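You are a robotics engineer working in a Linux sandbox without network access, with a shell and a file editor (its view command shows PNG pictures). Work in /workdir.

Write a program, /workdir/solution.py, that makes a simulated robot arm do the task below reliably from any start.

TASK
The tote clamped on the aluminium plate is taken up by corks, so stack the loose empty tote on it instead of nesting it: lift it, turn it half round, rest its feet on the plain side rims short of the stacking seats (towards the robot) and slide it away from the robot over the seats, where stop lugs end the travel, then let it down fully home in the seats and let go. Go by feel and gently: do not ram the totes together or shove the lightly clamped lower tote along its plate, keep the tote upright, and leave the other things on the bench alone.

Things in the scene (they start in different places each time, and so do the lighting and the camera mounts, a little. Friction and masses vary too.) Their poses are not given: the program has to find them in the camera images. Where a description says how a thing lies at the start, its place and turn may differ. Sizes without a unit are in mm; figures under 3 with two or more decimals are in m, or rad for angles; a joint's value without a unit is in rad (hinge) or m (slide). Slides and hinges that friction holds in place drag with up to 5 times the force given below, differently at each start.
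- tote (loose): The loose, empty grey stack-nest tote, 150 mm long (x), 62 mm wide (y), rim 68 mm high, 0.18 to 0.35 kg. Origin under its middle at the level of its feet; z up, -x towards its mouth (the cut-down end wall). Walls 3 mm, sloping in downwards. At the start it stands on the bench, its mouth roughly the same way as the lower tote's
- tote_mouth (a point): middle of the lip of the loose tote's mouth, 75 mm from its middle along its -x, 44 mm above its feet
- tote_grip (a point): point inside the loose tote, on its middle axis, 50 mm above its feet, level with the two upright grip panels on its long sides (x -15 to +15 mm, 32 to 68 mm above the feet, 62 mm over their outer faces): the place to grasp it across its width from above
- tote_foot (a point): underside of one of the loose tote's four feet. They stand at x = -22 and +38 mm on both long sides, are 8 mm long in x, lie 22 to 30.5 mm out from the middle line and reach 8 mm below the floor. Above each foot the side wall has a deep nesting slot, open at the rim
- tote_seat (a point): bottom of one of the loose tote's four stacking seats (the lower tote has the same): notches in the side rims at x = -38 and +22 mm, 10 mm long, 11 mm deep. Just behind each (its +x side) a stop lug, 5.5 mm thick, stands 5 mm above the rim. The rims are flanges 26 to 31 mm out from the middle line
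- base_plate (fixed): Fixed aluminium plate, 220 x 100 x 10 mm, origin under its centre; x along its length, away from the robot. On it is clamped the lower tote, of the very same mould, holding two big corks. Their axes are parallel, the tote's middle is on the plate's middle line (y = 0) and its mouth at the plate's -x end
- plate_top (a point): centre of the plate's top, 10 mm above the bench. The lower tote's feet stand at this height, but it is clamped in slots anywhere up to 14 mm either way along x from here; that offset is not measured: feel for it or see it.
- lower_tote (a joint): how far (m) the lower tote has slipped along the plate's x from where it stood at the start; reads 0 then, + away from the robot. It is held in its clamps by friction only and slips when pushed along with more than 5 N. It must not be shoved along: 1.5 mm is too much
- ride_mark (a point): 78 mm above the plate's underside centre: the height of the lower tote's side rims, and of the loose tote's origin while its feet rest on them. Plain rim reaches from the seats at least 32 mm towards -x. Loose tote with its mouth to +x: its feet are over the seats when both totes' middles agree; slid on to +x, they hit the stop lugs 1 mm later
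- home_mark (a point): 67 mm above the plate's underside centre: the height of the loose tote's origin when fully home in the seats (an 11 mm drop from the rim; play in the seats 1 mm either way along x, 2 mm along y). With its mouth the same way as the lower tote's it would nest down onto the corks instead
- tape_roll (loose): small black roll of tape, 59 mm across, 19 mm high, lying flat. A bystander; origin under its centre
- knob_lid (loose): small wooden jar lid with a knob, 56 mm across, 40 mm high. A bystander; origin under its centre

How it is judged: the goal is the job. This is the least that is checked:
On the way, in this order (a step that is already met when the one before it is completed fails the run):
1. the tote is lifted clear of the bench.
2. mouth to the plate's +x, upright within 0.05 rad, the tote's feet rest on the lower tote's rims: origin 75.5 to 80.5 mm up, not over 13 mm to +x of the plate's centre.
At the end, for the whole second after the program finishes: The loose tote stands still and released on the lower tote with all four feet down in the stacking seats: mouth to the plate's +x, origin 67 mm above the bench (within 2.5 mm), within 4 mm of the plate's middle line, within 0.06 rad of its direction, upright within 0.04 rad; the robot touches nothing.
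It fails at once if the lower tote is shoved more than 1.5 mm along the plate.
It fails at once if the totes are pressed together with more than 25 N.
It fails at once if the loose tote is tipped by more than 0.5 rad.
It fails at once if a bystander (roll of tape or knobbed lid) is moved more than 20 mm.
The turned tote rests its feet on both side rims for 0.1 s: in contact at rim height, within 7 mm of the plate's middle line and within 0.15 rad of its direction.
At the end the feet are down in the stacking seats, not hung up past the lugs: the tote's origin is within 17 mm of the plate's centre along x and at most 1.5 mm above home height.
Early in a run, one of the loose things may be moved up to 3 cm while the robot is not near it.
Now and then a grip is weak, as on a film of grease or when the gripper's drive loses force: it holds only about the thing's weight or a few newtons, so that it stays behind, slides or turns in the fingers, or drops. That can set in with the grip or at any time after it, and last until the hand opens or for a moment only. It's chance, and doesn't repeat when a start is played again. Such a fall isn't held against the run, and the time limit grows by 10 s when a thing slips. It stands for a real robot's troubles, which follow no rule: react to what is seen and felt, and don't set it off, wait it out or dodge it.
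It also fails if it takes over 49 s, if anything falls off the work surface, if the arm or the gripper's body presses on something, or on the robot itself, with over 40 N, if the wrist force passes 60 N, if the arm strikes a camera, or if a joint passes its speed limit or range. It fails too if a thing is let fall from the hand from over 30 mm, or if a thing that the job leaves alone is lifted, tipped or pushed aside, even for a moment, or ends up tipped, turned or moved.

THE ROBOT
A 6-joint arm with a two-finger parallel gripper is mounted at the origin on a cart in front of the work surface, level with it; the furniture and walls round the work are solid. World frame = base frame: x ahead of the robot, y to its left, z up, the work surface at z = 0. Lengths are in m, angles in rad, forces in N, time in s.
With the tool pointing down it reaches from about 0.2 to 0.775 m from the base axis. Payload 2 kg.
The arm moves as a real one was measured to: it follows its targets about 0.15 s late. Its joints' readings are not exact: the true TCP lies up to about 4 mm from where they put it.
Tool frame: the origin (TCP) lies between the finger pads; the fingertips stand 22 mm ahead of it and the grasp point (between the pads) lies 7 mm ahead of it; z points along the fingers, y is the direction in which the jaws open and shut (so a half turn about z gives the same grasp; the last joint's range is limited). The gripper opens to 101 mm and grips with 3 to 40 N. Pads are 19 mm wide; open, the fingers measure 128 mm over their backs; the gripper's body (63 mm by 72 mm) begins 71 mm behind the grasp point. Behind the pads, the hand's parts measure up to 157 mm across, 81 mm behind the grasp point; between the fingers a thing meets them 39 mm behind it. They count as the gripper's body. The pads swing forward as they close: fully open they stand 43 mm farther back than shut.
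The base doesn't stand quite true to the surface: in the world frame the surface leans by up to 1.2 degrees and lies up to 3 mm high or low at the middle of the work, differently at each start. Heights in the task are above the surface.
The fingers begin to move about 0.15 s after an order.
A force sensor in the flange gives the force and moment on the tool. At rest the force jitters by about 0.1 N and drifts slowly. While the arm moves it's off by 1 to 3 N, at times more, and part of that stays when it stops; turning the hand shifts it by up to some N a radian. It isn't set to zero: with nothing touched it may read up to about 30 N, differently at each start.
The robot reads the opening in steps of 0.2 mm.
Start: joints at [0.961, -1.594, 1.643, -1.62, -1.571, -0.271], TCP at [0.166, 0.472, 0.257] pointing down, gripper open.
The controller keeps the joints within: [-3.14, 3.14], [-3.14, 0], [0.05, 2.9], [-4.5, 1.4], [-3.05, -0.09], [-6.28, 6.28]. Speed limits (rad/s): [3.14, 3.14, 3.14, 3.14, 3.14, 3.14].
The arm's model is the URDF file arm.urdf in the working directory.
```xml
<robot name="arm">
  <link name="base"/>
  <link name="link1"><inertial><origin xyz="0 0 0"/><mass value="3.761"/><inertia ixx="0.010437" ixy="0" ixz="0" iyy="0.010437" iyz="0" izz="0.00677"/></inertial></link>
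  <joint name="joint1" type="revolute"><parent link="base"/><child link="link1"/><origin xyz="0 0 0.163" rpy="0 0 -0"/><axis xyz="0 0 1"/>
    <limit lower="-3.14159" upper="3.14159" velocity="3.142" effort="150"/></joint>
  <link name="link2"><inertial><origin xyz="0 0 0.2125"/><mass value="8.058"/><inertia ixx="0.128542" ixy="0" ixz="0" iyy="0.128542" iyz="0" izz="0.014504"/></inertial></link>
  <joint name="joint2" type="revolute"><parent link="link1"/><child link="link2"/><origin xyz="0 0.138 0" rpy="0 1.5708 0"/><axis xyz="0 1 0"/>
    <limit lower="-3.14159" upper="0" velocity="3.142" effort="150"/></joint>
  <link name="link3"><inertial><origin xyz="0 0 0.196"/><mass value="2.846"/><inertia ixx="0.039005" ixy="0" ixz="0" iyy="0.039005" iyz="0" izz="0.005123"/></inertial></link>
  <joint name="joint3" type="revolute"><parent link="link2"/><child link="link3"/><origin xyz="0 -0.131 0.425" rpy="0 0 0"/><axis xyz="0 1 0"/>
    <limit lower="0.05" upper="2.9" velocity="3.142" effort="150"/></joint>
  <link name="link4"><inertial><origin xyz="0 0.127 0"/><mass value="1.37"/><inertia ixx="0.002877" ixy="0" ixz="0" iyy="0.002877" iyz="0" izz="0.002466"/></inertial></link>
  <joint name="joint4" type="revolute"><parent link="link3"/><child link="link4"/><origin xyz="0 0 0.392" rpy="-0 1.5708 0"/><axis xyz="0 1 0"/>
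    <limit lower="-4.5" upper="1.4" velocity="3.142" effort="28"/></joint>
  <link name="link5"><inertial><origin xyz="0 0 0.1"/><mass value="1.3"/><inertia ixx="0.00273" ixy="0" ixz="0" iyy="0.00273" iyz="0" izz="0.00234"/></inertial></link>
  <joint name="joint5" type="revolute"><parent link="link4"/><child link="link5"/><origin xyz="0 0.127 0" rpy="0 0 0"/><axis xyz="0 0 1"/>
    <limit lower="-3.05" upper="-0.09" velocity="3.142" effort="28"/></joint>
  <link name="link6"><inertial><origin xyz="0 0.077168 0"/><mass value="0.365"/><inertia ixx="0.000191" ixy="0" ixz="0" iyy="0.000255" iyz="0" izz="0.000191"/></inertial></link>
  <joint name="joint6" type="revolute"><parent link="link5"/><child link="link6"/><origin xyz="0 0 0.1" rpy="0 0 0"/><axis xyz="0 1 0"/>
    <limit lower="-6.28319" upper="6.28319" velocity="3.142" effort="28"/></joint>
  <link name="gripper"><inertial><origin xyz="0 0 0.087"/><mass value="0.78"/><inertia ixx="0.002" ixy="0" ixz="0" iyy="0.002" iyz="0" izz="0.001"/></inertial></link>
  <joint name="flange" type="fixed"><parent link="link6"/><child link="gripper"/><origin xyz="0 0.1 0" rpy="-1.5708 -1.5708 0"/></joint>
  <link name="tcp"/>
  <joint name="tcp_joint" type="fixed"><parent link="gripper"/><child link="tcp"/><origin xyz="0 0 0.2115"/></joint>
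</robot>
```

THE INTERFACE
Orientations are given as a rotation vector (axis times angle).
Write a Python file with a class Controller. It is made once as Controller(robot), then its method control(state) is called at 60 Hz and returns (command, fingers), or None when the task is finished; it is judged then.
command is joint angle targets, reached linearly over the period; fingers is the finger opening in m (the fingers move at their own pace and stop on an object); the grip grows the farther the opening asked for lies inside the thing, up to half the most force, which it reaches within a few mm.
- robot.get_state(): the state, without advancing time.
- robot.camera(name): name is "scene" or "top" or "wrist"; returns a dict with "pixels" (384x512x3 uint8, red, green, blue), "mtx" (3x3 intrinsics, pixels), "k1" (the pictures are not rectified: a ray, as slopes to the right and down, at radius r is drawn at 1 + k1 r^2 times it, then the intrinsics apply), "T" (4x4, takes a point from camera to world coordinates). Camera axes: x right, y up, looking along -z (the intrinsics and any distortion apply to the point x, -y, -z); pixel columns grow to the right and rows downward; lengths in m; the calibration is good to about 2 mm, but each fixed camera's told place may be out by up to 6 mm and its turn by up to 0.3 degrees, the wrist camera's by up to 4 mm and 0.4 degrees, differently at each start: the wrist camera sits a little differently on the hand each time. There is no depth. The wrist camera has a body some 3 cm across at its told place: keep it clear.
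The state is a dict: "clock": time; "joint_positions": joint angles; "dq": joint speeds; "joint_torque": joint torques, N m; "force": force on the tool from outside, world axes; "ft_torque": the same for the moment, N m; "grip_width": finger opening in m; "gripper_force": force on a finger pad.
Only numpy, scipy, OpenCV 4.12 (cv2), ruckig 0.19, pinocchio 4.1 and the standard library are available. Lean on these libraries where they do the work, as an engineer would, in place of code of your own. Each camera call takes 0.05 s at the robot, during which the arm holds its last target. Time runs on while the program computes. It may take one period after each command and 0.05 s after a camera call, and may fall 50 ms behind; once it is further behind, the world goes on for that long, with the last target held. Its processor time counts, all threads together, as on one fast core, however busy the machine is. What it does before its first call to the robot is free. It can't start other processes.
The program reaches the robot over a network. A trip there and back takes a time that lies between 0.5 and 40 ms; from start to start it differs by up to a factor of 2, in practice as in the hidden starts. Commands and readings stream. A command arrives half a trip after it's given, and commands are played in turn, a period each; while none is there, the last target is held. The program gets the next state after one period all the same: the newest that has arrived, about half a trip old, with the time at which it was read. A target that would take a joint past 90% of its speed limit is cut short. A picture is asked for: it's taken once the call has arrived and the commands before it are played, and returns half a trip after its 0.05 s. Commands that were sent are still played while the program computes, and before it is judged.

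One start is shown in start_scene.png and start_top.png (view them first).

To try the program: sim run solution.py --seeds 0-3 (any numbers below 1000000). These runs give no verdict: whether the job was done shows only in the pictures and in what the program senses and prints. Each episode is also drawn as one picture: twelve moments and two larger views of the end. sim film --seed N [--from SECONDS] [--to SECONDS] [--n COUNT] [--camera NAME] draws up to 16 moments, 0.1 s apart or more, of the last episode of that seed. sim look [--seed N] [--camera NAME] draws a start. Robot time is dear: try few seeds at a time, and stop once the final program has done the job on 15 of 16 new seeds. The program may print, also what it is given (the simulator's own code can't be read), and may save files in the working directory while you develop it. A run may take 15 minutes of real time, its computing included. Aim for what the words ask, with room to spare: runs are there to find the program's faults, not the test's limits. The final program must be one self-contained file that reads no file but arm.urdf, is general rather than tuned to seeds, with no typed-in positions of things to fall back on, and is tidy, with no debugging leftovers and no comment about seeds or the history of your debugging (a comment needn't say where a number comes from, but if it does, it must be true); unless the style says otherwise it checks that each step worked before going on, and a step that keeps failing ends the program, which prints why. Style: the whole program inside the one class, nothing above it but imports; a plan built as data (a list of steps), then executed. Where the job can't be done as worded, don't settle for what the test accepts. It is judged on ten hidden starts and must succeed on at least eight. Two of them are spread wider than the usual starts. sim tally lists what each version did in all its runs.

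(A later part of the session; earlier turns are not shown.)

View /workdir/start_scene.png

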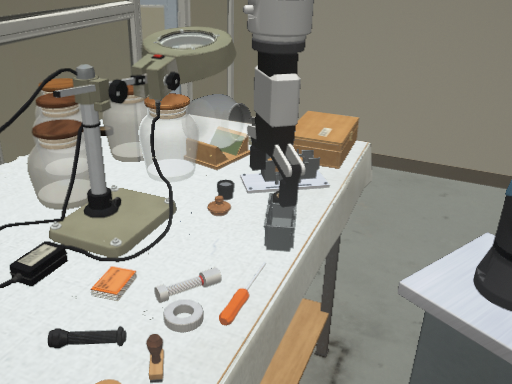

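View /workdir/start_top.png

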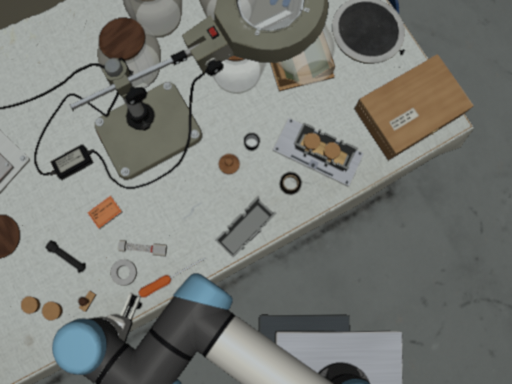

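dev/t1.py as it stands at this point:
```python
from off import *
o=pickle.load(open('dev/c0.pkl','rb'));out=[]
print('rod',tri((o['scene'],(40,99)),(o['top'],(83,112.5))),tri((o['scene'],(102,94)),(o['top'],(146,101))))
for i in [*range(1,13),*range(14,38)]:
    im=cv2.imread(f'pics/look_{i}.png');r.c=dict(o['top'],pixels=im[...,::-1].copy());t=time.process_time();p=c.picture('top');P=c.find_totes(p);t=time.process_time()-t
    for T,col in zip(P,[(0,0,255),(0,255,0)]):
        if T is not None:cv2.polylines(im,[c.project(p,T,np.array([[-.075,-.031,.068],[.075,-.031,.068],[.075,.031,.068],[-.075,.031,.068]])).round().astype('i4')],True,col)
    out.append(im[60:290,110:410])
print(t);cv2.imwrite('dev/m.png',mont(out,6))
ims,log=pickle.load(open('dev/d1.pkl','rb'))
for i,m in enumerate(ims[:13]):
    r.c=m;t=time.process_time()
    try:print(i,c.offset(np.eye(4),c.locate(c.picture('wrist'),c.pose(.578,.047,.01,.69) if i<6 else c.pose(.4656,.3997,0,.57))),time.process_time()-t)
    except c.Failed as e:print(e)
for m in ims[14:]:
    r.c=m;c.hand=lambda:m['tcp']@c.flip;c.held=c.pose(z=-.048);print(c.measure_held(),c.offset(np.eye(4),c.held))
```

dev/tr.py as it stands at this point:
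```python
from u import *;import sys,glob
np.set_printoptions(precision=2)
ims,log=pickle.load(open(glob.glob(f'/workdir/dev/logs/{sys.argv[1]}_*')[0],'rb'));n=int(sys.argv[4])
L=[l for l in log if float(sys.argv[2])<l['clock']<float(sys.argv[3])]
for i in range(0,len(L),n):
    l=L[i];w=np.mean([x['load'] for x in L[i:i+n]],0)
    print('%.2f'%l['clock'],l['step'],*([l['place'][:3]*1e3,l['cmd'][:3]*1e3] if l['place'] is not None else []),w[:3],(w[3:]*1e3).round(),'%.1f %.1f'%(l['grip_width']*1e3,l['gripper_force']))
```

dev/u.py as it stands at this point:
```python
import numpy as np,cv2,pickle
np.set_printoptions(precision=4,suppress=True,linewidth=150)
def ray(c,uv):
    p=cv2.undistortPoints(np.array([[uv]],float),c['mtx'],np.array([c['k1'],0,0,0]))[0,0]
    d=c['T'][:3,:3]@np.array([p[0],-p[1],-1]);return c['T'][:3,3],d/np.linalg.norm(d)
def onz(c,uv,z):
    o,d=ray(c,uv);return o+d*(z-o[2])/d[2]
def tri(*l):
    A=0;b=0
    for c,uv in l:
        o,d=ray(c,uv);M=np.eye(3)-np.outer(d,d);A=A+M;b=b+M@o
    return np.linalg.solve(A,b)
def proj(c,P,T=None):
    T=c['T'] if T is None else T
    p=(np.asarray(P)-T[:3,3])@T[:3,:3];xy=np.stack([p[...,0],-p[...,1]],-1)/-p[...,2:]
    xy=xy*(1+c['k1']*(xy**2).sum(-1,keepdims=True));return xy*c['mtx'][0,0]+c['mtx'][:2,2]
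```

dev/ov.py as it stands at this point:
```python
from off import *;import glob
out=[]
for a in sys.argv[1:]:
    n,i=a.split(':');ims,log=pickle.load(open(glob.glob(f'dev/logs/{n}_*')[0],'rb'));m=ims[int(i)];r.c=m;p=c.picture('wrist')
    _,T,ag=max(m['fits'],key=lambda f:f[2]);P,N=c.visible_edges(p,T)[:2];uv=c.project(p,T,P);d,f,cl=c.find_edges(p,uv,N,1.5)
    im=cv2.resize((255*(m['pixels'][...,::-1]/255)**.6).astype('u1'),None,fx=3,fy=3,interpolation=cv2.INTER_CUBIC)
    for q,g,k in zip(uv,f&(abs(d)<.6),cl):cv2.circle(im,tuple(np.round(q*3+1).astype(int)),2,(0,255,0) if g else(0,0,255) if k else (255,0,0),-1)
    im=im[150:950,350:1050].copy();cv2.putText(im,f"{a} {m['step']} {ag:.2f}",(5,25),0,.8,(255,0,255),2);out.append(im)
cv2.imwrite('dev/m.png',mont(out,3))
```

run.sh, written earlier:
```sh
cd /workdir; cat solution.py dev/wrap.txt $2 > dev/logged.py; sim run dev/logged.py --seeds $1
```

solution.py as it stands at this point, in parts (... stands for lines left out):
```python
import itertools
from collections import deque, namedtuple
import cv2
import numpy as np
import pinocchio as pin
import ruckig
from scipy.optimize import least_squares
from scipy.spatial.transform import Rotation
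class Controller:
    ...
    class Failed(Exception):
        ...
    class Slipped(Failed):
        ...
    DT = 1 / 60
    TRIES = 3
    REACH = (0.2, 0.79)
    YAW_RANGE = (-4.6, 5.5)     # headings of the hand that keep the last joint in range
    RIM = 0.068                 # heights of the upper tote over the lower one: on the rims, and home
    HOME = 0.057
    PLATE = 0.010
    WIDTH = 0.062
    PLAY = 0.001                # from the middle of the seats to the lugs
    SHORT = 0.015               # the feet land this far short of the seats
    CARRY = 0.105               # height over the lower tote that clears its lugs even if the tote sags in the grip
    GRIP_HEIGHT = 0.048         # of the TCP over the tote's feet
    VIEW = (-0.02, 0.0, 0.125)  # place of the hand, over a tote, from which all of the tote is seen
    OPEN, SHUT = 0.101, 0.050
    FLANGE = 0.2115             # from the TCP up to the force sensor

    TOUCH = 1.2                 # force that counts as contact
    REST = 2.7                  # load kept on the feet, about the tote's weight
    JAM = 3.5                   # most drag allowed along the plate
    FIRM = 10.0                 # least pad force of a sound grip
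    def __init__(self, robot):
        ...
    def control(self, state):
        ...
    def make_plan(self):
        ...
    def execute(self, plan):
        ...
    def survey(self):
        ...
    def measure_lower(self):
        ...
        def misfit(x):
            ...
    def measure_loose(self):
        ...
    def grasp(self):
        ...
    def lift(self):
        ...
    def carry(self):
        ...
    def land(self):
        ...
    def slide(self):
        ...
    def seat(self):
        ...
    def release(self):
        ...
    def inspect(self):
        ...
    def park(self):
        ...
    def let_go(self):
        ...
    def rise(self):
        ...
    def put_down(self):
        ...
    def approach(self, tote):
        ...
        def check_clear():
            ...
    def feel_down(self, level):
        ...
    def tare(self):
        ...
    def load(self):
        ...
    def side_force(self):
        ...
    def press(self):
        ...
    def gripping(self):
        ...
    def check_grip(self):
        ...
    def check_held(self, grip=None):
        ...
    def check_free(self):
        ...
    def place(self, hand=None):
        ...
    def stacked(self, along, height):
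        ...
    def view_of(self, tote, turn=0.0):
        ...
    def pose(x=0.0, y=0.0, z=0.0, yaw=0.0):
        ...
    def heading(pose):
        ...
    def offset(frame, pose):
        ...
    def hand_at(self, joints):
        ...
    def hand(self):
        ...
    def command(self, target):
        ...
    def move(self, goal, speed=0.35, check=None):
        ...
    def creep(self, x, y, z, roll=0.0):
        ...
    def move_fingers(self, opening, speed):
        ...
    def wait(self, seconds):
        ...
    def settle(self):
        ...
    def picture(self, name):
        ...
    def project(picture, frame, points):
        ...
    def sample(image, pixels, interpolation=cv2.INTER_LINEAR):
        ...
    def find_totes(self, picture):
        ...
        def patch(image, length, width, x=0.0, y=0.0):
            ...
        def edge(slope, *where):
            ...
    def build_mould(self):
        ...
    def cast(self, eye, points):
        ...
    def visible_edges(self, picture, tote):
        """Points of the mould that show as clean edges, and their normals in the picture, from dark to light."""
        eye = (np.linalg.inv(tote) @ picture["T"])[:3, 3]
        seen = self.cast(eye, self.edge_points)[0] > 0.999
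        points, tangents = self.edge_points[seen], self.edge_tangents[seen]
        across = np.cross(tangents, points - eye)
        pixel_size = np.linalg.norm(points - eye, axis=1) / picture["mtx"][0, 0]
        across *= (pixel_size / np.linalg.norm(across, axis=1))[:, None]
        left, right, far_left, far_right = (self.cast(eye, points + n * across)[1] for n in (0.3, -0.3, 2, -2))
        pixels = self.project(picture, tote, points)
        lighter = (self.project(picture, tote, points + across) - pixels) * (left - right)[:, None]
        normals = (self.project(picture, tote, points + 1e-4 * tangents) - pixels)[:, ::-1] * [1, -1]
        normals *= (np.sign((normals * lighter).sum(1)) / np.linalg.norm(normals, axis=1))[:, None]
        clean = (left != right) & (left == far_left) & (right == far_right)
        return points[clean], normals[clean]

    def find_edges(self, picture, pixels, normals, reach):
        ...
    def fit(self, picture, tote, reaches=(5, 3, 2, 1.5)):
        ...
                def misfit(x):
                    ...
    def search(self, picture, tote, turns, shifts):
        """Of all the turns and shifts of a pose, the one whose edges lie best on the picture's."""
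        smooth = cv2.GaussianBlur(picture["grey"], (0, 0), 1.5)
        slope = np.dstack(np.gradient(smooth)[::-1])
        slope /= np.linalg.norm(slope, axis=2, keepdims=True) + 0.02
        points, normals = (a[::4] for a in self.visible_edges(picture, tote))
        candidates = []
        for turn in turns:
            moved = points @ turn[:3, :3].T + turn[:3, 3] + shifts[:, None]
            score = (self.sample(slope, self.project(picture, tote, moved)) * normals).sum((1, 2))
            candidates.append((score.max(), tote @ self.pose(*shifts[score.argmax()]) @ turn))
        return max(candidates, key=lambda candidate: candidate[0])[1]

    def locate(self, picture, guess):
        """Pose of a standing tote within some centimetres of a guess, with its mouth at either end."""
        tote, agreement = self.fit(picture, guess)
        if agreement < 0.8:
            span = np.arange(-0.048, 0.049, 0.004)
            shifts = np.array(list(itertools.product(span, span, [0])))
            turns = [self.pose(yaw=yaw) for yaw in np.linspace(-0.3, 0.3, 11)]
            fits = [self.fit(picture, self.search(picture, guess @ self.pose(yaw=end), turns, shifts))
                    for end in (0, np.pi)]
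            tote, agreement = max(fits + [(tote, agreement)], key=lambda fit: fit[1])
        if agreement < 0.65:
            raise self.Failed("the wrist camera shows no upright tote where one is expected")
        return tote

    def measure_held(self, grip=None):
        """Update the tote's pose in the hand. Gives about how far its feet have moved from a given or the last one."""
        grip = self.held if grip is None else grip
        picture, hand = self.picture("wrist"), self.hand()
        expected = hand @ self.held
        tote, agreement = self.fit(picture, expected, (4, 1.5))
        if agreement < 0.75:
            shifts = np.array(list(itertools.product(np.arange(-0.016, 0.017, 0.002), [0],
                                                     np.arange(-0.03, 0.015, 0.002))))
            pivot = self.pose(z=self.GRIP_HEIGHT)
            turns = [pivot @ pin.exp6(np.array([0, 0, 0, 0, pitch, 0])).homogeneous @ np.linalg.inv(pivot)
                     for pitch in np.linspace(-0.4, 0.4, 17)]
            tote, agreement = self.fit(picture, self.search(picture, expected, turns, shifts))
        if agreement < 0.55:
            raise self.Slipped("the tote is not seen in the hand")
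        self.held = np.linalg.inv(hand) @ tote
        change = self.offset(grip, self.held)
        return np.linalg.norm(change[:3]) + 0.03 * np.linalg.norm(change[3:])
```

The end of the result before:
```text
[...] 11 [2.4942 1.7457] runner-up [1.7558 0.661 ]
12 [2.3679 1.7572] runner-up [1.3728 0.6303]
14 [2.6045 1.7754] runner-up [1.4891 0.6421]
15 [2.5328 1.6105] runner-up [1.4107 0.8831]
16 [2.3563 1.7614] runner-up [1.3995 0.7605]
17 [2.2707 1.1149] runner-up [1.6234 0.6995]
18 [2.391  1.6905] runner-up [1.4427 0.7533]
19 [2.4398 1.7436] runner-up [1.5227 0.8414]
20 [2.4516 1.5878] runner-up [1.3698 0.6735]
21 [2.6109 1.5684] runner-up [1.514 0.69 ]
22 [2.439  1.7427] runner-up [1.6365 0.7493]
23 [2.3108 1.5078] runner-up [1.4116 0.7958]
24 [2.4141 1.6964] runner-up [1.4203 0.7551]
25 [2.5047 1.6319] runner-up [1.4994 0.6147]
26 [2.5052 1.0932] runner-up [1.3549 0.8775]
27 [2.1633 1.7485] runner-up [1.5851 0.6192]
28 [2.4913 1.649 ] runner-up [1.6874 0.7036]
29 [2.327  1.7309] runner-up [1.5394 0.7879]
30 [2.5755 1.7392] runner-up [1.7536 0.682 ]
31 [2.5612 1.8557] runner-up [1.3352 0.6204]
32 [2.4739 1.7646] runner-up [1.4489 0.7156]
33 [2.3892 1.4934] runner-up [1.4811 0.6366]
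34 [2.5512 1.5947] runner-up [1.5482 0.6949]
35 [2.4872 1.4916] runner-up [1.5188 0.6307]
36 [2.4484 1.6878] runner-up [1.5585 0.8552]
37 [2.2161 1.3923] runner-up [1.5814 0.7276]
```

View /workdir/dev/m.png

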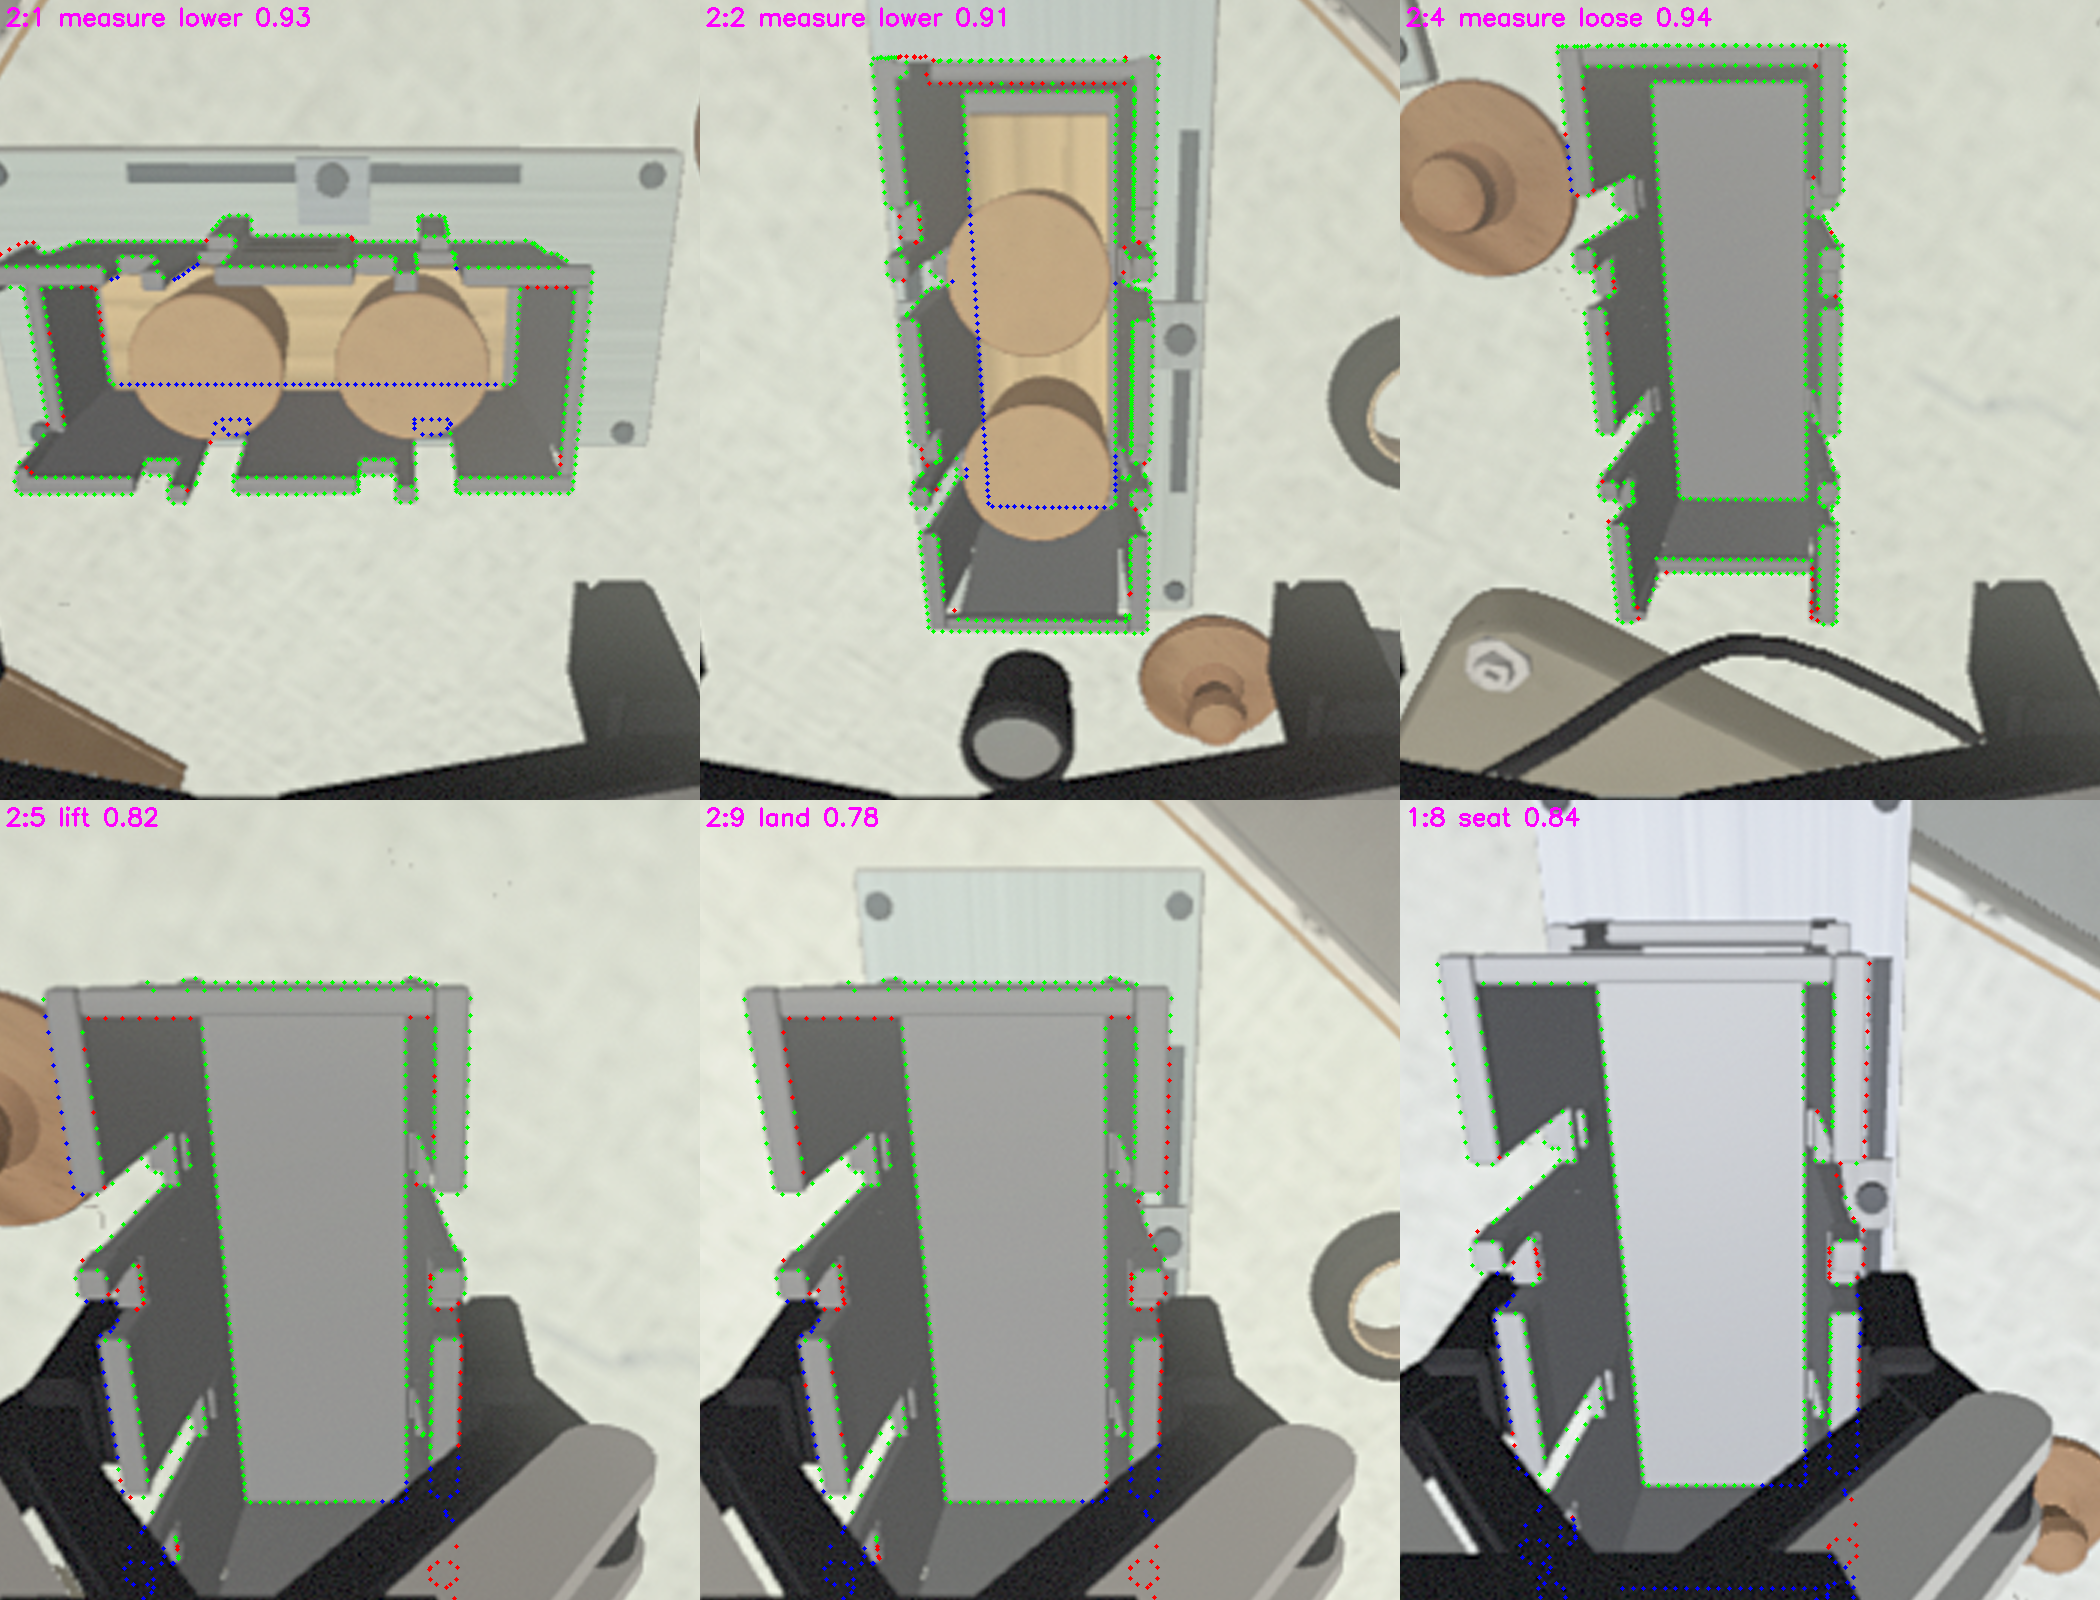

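```bash
cd /workdir; python3 - <<'E'
s=open('solution.py').read()
def rep(a,b):
    global s
    assert s.count(a)==1,a;s=s.replace(a,b)
rep("""        return points[clean], normals[clean]""","""        clean &= pixels[:, 1] < picture["mtx"][1, 2] + self.HAND_SLOPE * picture["mtx"][1, 1]
        return points[clean], normals[clean]""")
rep("    OPEN, SHUT","    HAND_SLOPE = 0.37           # the hand fills the wrist picture below rays of this slope\n    OPEN, SHUT")
a=s.index("    def locate");b=s.index("    def measure_held")
s=s[:a]+'''    def locate(self, picture, guess):
        """Pose of a tote near a guess. The search widens as needed: nearby with either end ahead, then any heading."""
        span = np.arange(-0.048, 0.049, 0.004)
        shifts = np.array(list(itertools.product(span, span, [0])))
        turns = [self.pose(yaw=yaw) for yaw in np.linspace(-0.36, 0.36, 13)]
        fits = [self.fit(picture, guess)]
        for turn in np.radians([0, 45, -45, 90]):
            if max(agreement for _, agreement in fits) > (0.75 if turn else 0.85):
                break
            fits += [self.fit(picture, self.search(picture, guess @ self.pose(yaw=turn + end), turns, shifts))
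                     for end in (0, np.pi)]
        tote, agreement = max(fits, key=lambda fit: fit[1])
        if agreement < 0.7:
            raise self.Failed("the wrist camera shows no upright tote where one is expected")
        return tote

'''+s[b:]
rep("if agreement < 0.55:","if agreement < 0.5:")
rep("""        candidates = []
""","""        if not len(points):
            return tote
        candidates = []
""")
open('solution.py','w').write(s)
E
OPENBLAS_NUM_THREADS=1 python3 dev/t1.py | tail -8 && bash dev/run.sh 2-7
```

```text
   fit 0.66 in 0.04s
12 [0.4583 0.3824 0.0018 0.0171 0.0067 0.6027] 0.1693197650000009
   fit 0.42 in 0.02s
   fit 0.91 in 0.04s
0.01629383401230834 [-0.0156 -0.0008 -0.0483  0.0153  0.0044  0.0152]
   fit 0.42 in 0.02s
   fit 0.91 in 0.04s
0.016217005053198275 [-0.0155 -0.0008 -0.0484  0.0151  0.003   0.0155]
seed 2: ran (30.72 s, 1.04 s of it while the program computed)
  peaks (forces smoothed over 0.04 s; joint_speed as a share of its limit): {'wrist_N': 4.16, 'joint_speed': 0.69}
  printed:
    log 3_265
    0.0 survey [] 
    4.9 measure lower [0.92 0.34 0.89 0.58] mount [-0.4   3.86  1.68 -0.57  5.03  1.83] lower [ 0.55  0.04  0.    0.01 -0.    0.78]
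    7.7 measure loose [0.23 0.95 0.65] [ 0.52  0.32 -0.    0.01 -0.    1.4 ]
    10.2 grasp [] held [ -0.04   0.12 -48.18   0.36   0.13   0.01] 
    12.4 lift [0.91 0.9 ] held [ -0.31   0.25 -48.52   1.49   0.72  -0.49] 
    15.0 carry [0.85] held [ -0.02   0.18 -48.26   1.83  -4.63  -1.03] 
    19.3 land [0.84 0.83 0.81] place [-14.92   0.08  67.76   0.26  -1.21   0.3 ] load [ 0.17  0.42  3.01 -0.02 -0.01 -0.01] peak [0.69 1.26 5.05]
    24.3 slide [0.82] place [ 0.16  0.28 66.29 -0.15  2.39 -0.12] load [ 0.11 -0.06  0.27  0.01  0.01 -0.  ] peak [2.39 0.47 3.06]
    27.1 seat [0.81] place [ 0.34  0.15 56.91 -0.71 -0.32 -0.27] load [-0.64 -0.34  2.68 -0.04 -0.02  0.  ] peak [1.39 0.87 5.41]
    28.9 release [] 
    29.3 inspect [0.95] [-0.13  0.33 57.38 -0.12 -2.43  0.68]
    29.3 s: the tote is stacked
seed 3: ran (48.94 s, 1.1 s of it while the program computed)
  peaks (forces smoothed over 0.04 s; joint_speed as a share of its limit): {'wrist_N': 3.53, 'joint_speed': 0.67}
  printed:
    log 3_3118
    0.0 survey [] 
    5.1 measure lower [0.41 0.9  0.49 0.91] mount [-0.92  0.58  0.25  0.93 -1.27 -0.78] lower [ 0.53  0.03  0.01 -0.01 -0.01  1.03]
    10.8 measure loose [0.   0.66 0.93 0.91] [ 0.54  0.32 -0.    0.02 -0.01 -1.84]
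    13.1 grasp [] held [  0.06  -0.02 -48.09  -0.09  -0.16  -0.02] 
    13.8 lift [0.37 0.91] held [ -0.16   0.27 -60.39   1.29   2.13  -1.2 ] 
    13.8 s: 'lift' failed: the tote has slipped in the fingers
    18.3 measure loose [0.89 0.89 0.94] [ 0.54  0.32 -0.    0.02 -0.01 -1.84]
    20.6 grasp [] held [  0.08  -0.04 -48.16  -0.18  -0.18  -0.05] 
    21.4 lift [0.9] held [ -0.74   0.43 -56.01   3.86  14.91  -1.32] 
    21.4 s: 'lift' failed: the tote has slipped in the fingers
    27.0 measure loose [0.91 0.9  0.93] [ 0.54  0.32 -0.    0.02 -0.01 -1.84]
    29.3 grasp [] held [  0.07  -0.03 -48.14  -0.17  -0.17  -0.02] 
    31.5 lift [0.89 0.87] held [ -0.03   0.26 -48.48   1.76   1.47   0.59] 
    33.5 carry [0.88] held [ -0.08   0.3  -48.51   1.51   2.52   0.54] 
    37.7 land [0.85 0.85 0.85] place [-14.92   0.06  67.99   0.35  -1.03   0.09] load [ 0.17 -0.28  2.31 -0.08 -0.05 -0.  ] peak [0.79 1.23 5.81]
    42.4 slide [0.85] place [ 0.04  0.28 66.14  0.6   0.06  0.07] load [-0.06  0.12 -0.61  0.    0.    0.  ] peak [2.08 0.4  3.06]
    45.2 seat [0.86] place [ 0.05  0.2  57.05  0.15 -0.72 -0.07] load [-0.17  0.14  2.51 -0.02 -0.03  0.01] peak [0.97 1.64 5.39]
    47.0 release [] 
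    47.5 inspect [0.9] [-0.26  0.33 57.45 -0.26 -2.63  0.18]
    47.5 s: the tote is stacked
seed 4: ran (30.52 s, 1.08 s of it while the program computed)
  peaks (forces smoothed over 0.04 s; joint_speed as a share of its limit): {'wrist_N': 3.38, 'joint_speed': 0.73}
  printed:
    log 3_7910
    0.0 survey [] 
    5.3 measure lower [0.4  0.94 0.51 0.93] mount [-0.59  1.15  0.5  -0.54 -0.47 -0.4 ] lower [ 0.64  0.06  0.   -0.    0.02  0.78]
    8.4 measure loose [0.25 0.93 0.45 0.96] [ 0.49  0.3  -0.    0.02  0.02  2.49]
    10.7 grasp [] held [  0.07   0.1  -48.17   0.32  -0.22   0.  ] 
    13.0 lift [0.77 0.76] held [ -0.14   0.11 -48.62   0.45   2.3    0.49] 
    15.0 carry [0.75] held [  0.     0.12 -48.73   0.37  -0.15   0.29] 
    19.2 land [0.72 0.72 0.71 0.71 0.73 0.74] place [-14.94   0.07  68.12   0.12  -3.26   0.59] load [-0.28 -0.07  3.18  0.06  0.07  0.01] peak [1.07 0.64 4.84]
    24.0 slide [0.7  0.71] place [-0.17  0.24 66.53  0.19 -0.4   0.51] load [ 0.11  0.11  0.11  0.    0.   -0.01] peak [1.87 0.46 3.04]
    26.8 seat [0.73 0.73] place [ 0.07  0.15 57.21 -0.25 -3.7   0.69] load [0.13 0.24 3.13 0.09 0.06 0.  ] peak [0.7  0.88 4.66]
    28.7 release [] 
    29.1 inspect [0.95] [ 0.35  0.21 57.19 -1.09 -7.22  1.33]
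    29.1 s: the tote is stacked
seed 5: ran (32.21 s, 0.79 s of it while the program computed)
  peaks (forces smoothed over 0.04 s; joint_speed as a share of its limit): {'wrist_N': 4.06, 'joint_speed': 0.73}
  printed:
    log 3_1372
    0.0 survey [] 
    5.0 measure lower [0.94 0.88] mount [-1.74 -1.21 -0.53 -0.74  0.72  0.03] lower [ 0.65  0.04  0.    0.02 -0.    0.88]
    10.1 measure loose [0.13 0.66 0.95 0.96] [ 0.47  0.37 -0.    0.01  0.01 -0.98]
    12.4 grasp [] held [ -0.01  -0.06 -48.13  -0.2    0.06  -0.02] 
    14.6 lift [0.89 0.89] held [ -0.39   0.44 -48.6    0.82   3.32  -0.09] 
    16.8 carry [0.89] held [ -0.37   0.52 -48.59   0.68   3.14  -0.52] 
    21.0 land [0.89 0.86 0.86] place [-14.94   0.12  67.61   0.18  -0.43   0.07] load [ 0.05 -0.17  3.09  0.07 -0.04 -0.  ] peak [0.41 0.72 4.22]
    25.8 slide [0.86] place [ 0.21  0.3  65.77  1.83  0.58 -0.04] load [-0.26 -0.18 -0.21  0.    0.03 -0.01] peak [1.77 0.48 3.23]
    28.6 seat [0.85] place [ 0.27  0.16 56.6   1.37 -0.44 -0.05] load [-0.32  0.31  3.    0.09  0.06  0.01] peak [0.83 0.8  4.18]
    30.4 release [] 
    30.8 inspect [0.94] [ 0.02  0.44 56.97  1.97 -1.03  0.76]
    30.8 s: the tote is stacked
seed 6: ran (31.55 s, 0.78 s of it while the program computed)
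  peaks (forces smoothed over 0.04 s; joint_speed as a share of its limit): {'wrist_N': 3.44, 'joint_speed': 0.69}
  printed:
    log 4_3273
    0.0 survey [] 
    4.9 measure lower [0.92 0.92] mount [-1.93  0.85  0.37  0.6  -1.01 -0.89] lower [0.57 0.05 0.01 0.01 0.02 0.93]
    8.7 measure loose [0.17 0.95 0.65 0.95] [0.43 0.35 0.   0.01 0.02 1.25]
    11.0 grasp [] held [ -0.08   0.11 -48.17   0.33   0.24   0.  ] 
    13.3 lift [0.93 0.89] held [ -0.01   0.21 -48.43   0.33   1.67  -0.58] 
    16.0 carry [0.87] held [  0.09   0.22 -48.36   0.77   0.72  -0.82] 
    20.3 land [0.88 0.85 0.84] place [-15.03   0.11  67.95  -0.75  -0.45  -0.37] load [ 0.13 -0.42  3.13 -0.   -0.05 -0.01] peak [0.78 0.77 5.39]
    25.1 slide [0.83] place [ 0.03  0.3  66.23 -0.6   1.53 -0.46] load [-0.14 -0.25  0.16 -0.    0.01 -0.  ] peak [2.29 0.55 3.13]
    27.9 seat [0.84] place [ 0.23  0.2  56.98 -0.52 -0.68 -0.14] load [-0.07 -0.24  3.19  0.02 -0.05  0.  ] peak [0.78 0.58 5.16]
    29.7 release [] 
    30.1 inspect [0.95] [ 0.04  0.53 57.44 -0.31 -3.7   0.56]
    30.1 s: the tote is stacked
seed 7: ran (32.61 s, 0.78 s of it while the program computed)
  peaks (forces smoothed over 0.04 s; joint_speed as a share of its limit): {'wrist_N': 3.42, 'joint_speed': 0.62}
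  printed:
    log 6_1847
    0.0 survey [] 
    5.1 measure lower [0.95 0.92] mount [0.65 0.93 0.41 2.79 1.09 0.55] lower [ 0.64  0.05  0.01  0.01 -0.01  0.86]
    10.0 measure loose [0.09 0.61 0.96 0.95] [ 0.44  0.33 -0.    0.02 -0.   -0.2 ]
    12.3 grasp [] held [ -0.09  -0.05 -48.16  -0.13   0.3   -0.01] 
    14.6 lift [0.89 0.89] held [ -0.21   0.19 -48.4    1.09   2.57   0.61] 
    16.9 carry [0.84] held [  0.06   0.27 -48.38   1.79  -0.73   0.16] 
    21.2 land [0.84 0.84 0.85] place [-14.85   0.14  68.     0.14  -2.97   0.3 ] load [-0.08  0.32  3.31  0.06  0.    0.01] peak [0.79 1.18 5.04]
    26.2 slide [0.84] place [ 0.11  0.31 66.16  1.16  0.11  0.3 ] load [-0.2   0.13  0.18  0.    0.02 -0.  ] peak [2.18 0.54 3.03]
    29.0 seat [0.83] place [ 0.32  0.19 57.04  0.63 -2.74  0.04] load [-0.22  0.24  3.37  0.05  0.05  0.01] peak [0.78 0.99 4.78]
    30.8 release [] 
    31.2 inspect [0.95] [ 0.02  0.28 57.29  0.02 -2.58  0.73]
    31.2 s: the tote is stacked
seed 2 drawn, picture: /workdir/pics/film_15_2.png
seed 3 drawn, picture: /workdir/pics/film_15_3.png
seed 4 drawn, picture: /workdir/pics/film_15_4.png
seed 5 drawn, picture: /workdir/pics/film_15_5.png
seed 6 drawn, picture: /workdir/pics/film_15_6.png
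seed 7 drawn, picture: /workdir/pics/film_15_7.png
6 run
```

```bash
cd /workdir; mv dev/logs/3_3118.pkl dev/logs/s3_.pkl; mv dev/logs/3_7910.pkl dev/logs/s4_.pkl; python3 dev/tr.py s3 12.8 17 10;python3 dev/tr.py s3 20.3 25.6 10
cat > dev/cop.py <<'E'
from u import *;import glob,os,sys
for f in sorted(glob.glob('/workdir/dev/logs/*'),key=os.path.getmtime)[-int(sys.argv[1]):]:
    L=np.array([l['load'] for l in pickle.load(open(f,'rb'))[1] if l['step']=='slide'])
    if len(L)>140: L=L[:140].reshape(10,14,6).mean(1);print(f[-12:],'CoP y mm',(L[:,3]/L[:,2]*1e3).round())
E
python3 dev/cop.py 9; python3 dev/ov.py s4:5 s4:9 s4:13
```

View /workdir/dev/m.png

```text
12.82 grasp [-0.58  0.21  3.15] [260. 200.   7.] 61.7 22.4
12.98 grasp [-0.08  0.11  1.69] [179.  42.  15.] 61.7 22.3
13.15 lift [253.32 147.57  -8.26] [253.28 147.57  -8.22] [0.03 0.01 1.14] [135. -15.  17.] 61.9 10.6
13.32 lift [253.21 147.68  -7.96] [253.34 147.49  -1.35] [-0.   -0.37 -0.76] [  6. -32.   9.] 61.9 10.3
13.48 lift [253.21 147.61  -2.32] [253.38 147.42   3.65] [-0.    0.05 -1.02] [168.  27.   7.] 61.9 10.3
13.65 lift [253.36 147.51   2.65] [253.38 147.42   3.66] [ 0.07 -0.05 -0.87] [148.  10.   4.] 61.7 10.6
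13.82 lift [253.65 147.27  -8.84] [253.68 147.19  -8.64] [ 0.22 -0.22 -0.85] [ 52. -55.   3.] 61.7 10.6
14.06 lift [253.61 147.38  -8.74] [253.33 147.58  -8.63] [ 0.22 -0.07  0.04] [-74. -55.  -6.] 61.7 10.6
14.22 lift [253.35 147.54  -8.57] [253.36 147.54  -5.74] [ 0.09 -0.29 -0.3 ] [-116.    6.   -4.] 61.7 10.6
14.39 lift [253.31 147.55  -6.42] [253.36 147.53  -5.25] [-0.2  -0.22 -0.1 ] [-39.  49.  -5.] 61.7 10.6
14.56 lift [253.34 147.56  -5.45] [253.36 147.53  -5.25] [-0.09 -0.05 -0.25] [-100.   -2.   -6.] 61.7 10.6
14.80 lift [253.61 147.58  -8.72] [253.5  147.56  -6.83] [-0.39  0.02 -0.31] [-119.    4.   -7.] 61.7 10.6
14.97 lift [253.42 147.6   -7.14] [253.36 147.53  -5.25] [-0.61  0.29 -0.21] [-20.  47.  -9.] 61.7 10.6
15.13 lift [253.35 147.57  -5.59] [253.36 147.53  -5.25] [-0.48  0.01 -0.1 ] [-33.  23.  -8.] 61.7 10.6
15.38 lift [253.51 147.51  -8.74] [253.53 147.49  -8.65] [-0.29 -0.17 -0.1 ] [-94. -32.  -6.] 61.7 10.6
15.54 lift [253.51 147.52  -8.74] [253.53 147.49  -8.69] [-0.02 -0.04  0.16] [13. 13. -2.] 61.7 10.6
15.71 lift [253.53 147.51  -8.74] [253.53 147.49  -9.11] [-0.47  0.34  1.73] [168. 173.  -5.] 61.7 10.7
15.88 lift [253.56 147.5   -8.96] [253.53 147.5   -9.15] [-0.37  0.36  2.01] [194. 136.  -3.] 61.7 10.9
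16.04 lift [253.58 147.51  -9.06] [253.53 147.51  -9.19] [-0.43  0.4   2.11] [189. 129.  -3.] 61.7 10.9
16.21 lift [253.59 147.5   -9.11] [253.53 147.52  -9.22] [-0.35  0.34  2.15] [174. 124.  -1.] 61.7 10.9
16.38 lift [253.58 147.5   -9.13] [253.53 147.52  -9.23] [-0.4   0.33  2.21] [163. 120.  -2.] 61.7 10.6
16.54 lift [253.59 147.5   -9.15] [253.53 147.52  -9.23] [-0.55  0.45  2.73] [185. 161.  -1.] 61.7 10.6
16.71 lift [253.65 147.46  -9.03] [253.53 147.52  -9.23] [-0.56  0.33  2.03] [141. 148.   3.] 61.3 21.5
16.88 lift [253.53 147.53  -9.22] [253.53 147.52  -9.23] [-0.32  0.34  1.25] [74. 88.  4.] 66.7 0.0
20.32 grasp [-0.19  0.79  3.03] [270. 180.  -2.] 61.7 22.3
20.48 grasp [-0.1   0.7   2.49] [234. 132.  -1.] 61.7 22.2
20.65 lift [253.56 147.76  -8.49] [253.49 147.77  -8.5 ] [0.   0.61 1.83] [181.  76.  -4.] 61.7 22.2
20.82 lift [253.37 147.88  -8.3 ] [253.55 147.68  -1.64] [ 0.31 -0.   -2.74] [ 14. -23.  -3.] 61.7 22.9
20.98 lift [253.33 147.89  -2.8 ] [253.6  147.62   3.36] [ 0.1   0.03 -2.73] [ 12. -26.   0.] 61.7 22.9
21.15 lift [253.49 147.72   2.21] [253.6  147.62   3.37] [-0.06 -0.01 -2.41] [ 21. -17.  -3.] 61.7 22.9
21.32 lift [253.44 147.75   2.98] [253.6  147.62   3.37] [-0.19 -0.06 -2.71] [ 16. -22.  -3.] 61.3 33.6
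21.56 lift [254.37 147.56  -4.76] [254.29 147.48  -4.48] [-0.26 -0.05 -2.71] [  9. -16.  -0.] 61.3 33.6
21.73 lift [254.04 147.64  -4.75] [253.61 147.71  -4.47] [ 0.19 -0.13 -0.65] [  7. -25.   0.] 61.3 33.6
21.89 lift [253.59 147.82  -4.75] [253.61 147.71  -4.47] [ 0.37 -0.02  0.02] [  9. -41.   0.] 61.3 33.6
22.06 lift [253.46 147.85  -4.75] [253.61 147.71  -4.47] [ 0.27 -0.05 -0.06] [  5. -44.   2.] 61.3 33.6
22.30 lift [253.42 147.86  -4.75] [253.6  147.72  -5.28] [0.22 0.13 0.09] [  8. -46.   0.] 61.3 33.6
22.47 lift [253.43 147.86  -5.34] [253.6  147.72  -5.47] [0.1  0.08 0.03] [  5. -42.   4.] 61.3 33.6
22.71 lift [253.45 147.84  -5.77] [253.61 147.7   -5.53] [0.14 0.05 0.05] [  8. -36.  -1.] 61.3 33.6
22.88 lift [253.43 147.86  -5.81] [253.61 147.7   -5.61] [0.09 0.01 0.05] [-4. -0.  2.] 61.3 33.6
23.04 lift [253.44 147.85  -5.89] [253.61 147.7   -6.03] [ 0.07  0.01 -0.02] [-4. -1.  4.] 61.3 33.6
23.21 lift [253.43 147.86  -6.25] [253.61 147.7   -6.44] [ 0.25 -0.06 -0.02] [-3. -4.  6.] 61.3 33.6
23.38 lift [253.42 147.85  -6.68] [253.61 147.7   -6.86] [ 0.22 -0.22 -0.07] [-4. -7.  7.] 61.3 33.6
23.54 lift [253.45 147.87  -7.07] [253.61 147.7   -7.28] [ 0.3  -0.11 -0.19] [-2. -6.  2.] 61.3 33.6
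23.71 lift [253.43 147.86  -7.5 ] [253.61 147.7   -7.69] [ 0.27  0.06 -0.08] [-3. -4.  1.] 61.3 33.6
23.88 lift [253.43 147.85  -7.9 ] [253.61 147.7   -8.11] [0.33 0.14 0.1 ] [-2. -3.  1.] 61.3 33.6
24.04 lift [253.43 147.85  -8.34] [253.61 147.7   -8.53] [0.27 0.06 0.05] [-2. -4.  2.] 61.3 33.6
24.21 lift [253.44 147.86  -8.74] [253.61 147.7   -8.94] [0.03 0.57 1.51] [62. 79. -9.] 61.3 33.6
24.38 lift [253.58 147.75  -8.91] [253.61 147.7   -9.08] [-0.48  1.12  4.55] [173. 297. -23.] 61.3 34.1
24.54 lift [253.62 147.7   -8.92] [253.57 147.71  -8.98] [-0.43  0.99  4.46] [137. 260. -22.] 61.3 34.2
24.71 lift [253.61 147.69  -8.89] [253.55 147.71  -8.89] [0.12 0.53 3.22] [-11.  68.  -4.] 61.3 34.1
24.88 lift [253.57 147.7   -8.9 ] [253.55 147.71  -8.87] [0.55 0.21 2.44] [-101.  -42.    6.] 61.3 34.0
25.04 lift [253.58 147.7   -8.88] [253.55 147.71  -8.87] [0.57 0.18 2.34] [-121.  -64.   11.] 61.3 34.0
25.21 lift [253.57 147.69  -8.87] [253.55 147.71  -8.87] [0.33 0.11 2.12] [-93. -18.   8.] 61.3 34.0
25.38 lift [253.52 147.75  -8.93] [253.55 147.71  -8.87] [0.04 0.2  2.88] [ 7. 27.  1.] 64.3 0.0
25.54 lift [253.56 147.71  -8.87] [253.55 147.71  -8.87] [-0.02  0.19  3.1 ] [11. 33.  3.] 75.6 0.0
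s/0_3512.pkl CoP y mm [63. 14.  9. 16. 12. 10. 11.  8. -1. -2.]
s/1_1051.pkl CoP y mm [  1. -26. -29. -30. -27. -27. -26. -27. -26. -29.]
gs/2_891.pkl CoP y mm [-28.  25.  26.  16.  -2.  -5.  -1.   2.   1.   1.]
gs/3_265.pkl CoP y mm [-20. -26. -20.  -2.   5.   6.  -0.  -2.  -2.  -0.]
s/3_1372.pkl CoP y mm [17. 17.  8.  0. -1.  2.  2.  3.  1.  1.]
logs/s4_.pkl CoP y mm [ 5. -5. -9. -6. -0.  2.  1.  4.  1. -1.]
logs/s3_.pkl CoP y mm [-39.  13.  11.   2.  -3.  -1.  -2.  -0.  -2.  -3.]
s/4_3273.pkl CoP y mm [-18.  14.  13.   0.  -0.   0.  -3.   2.   2.  -3.]
s/6_1847.pkl CoP y mm [-2. 10.  6. -1. -2. -1. -1. -0. -0.  3.]
```

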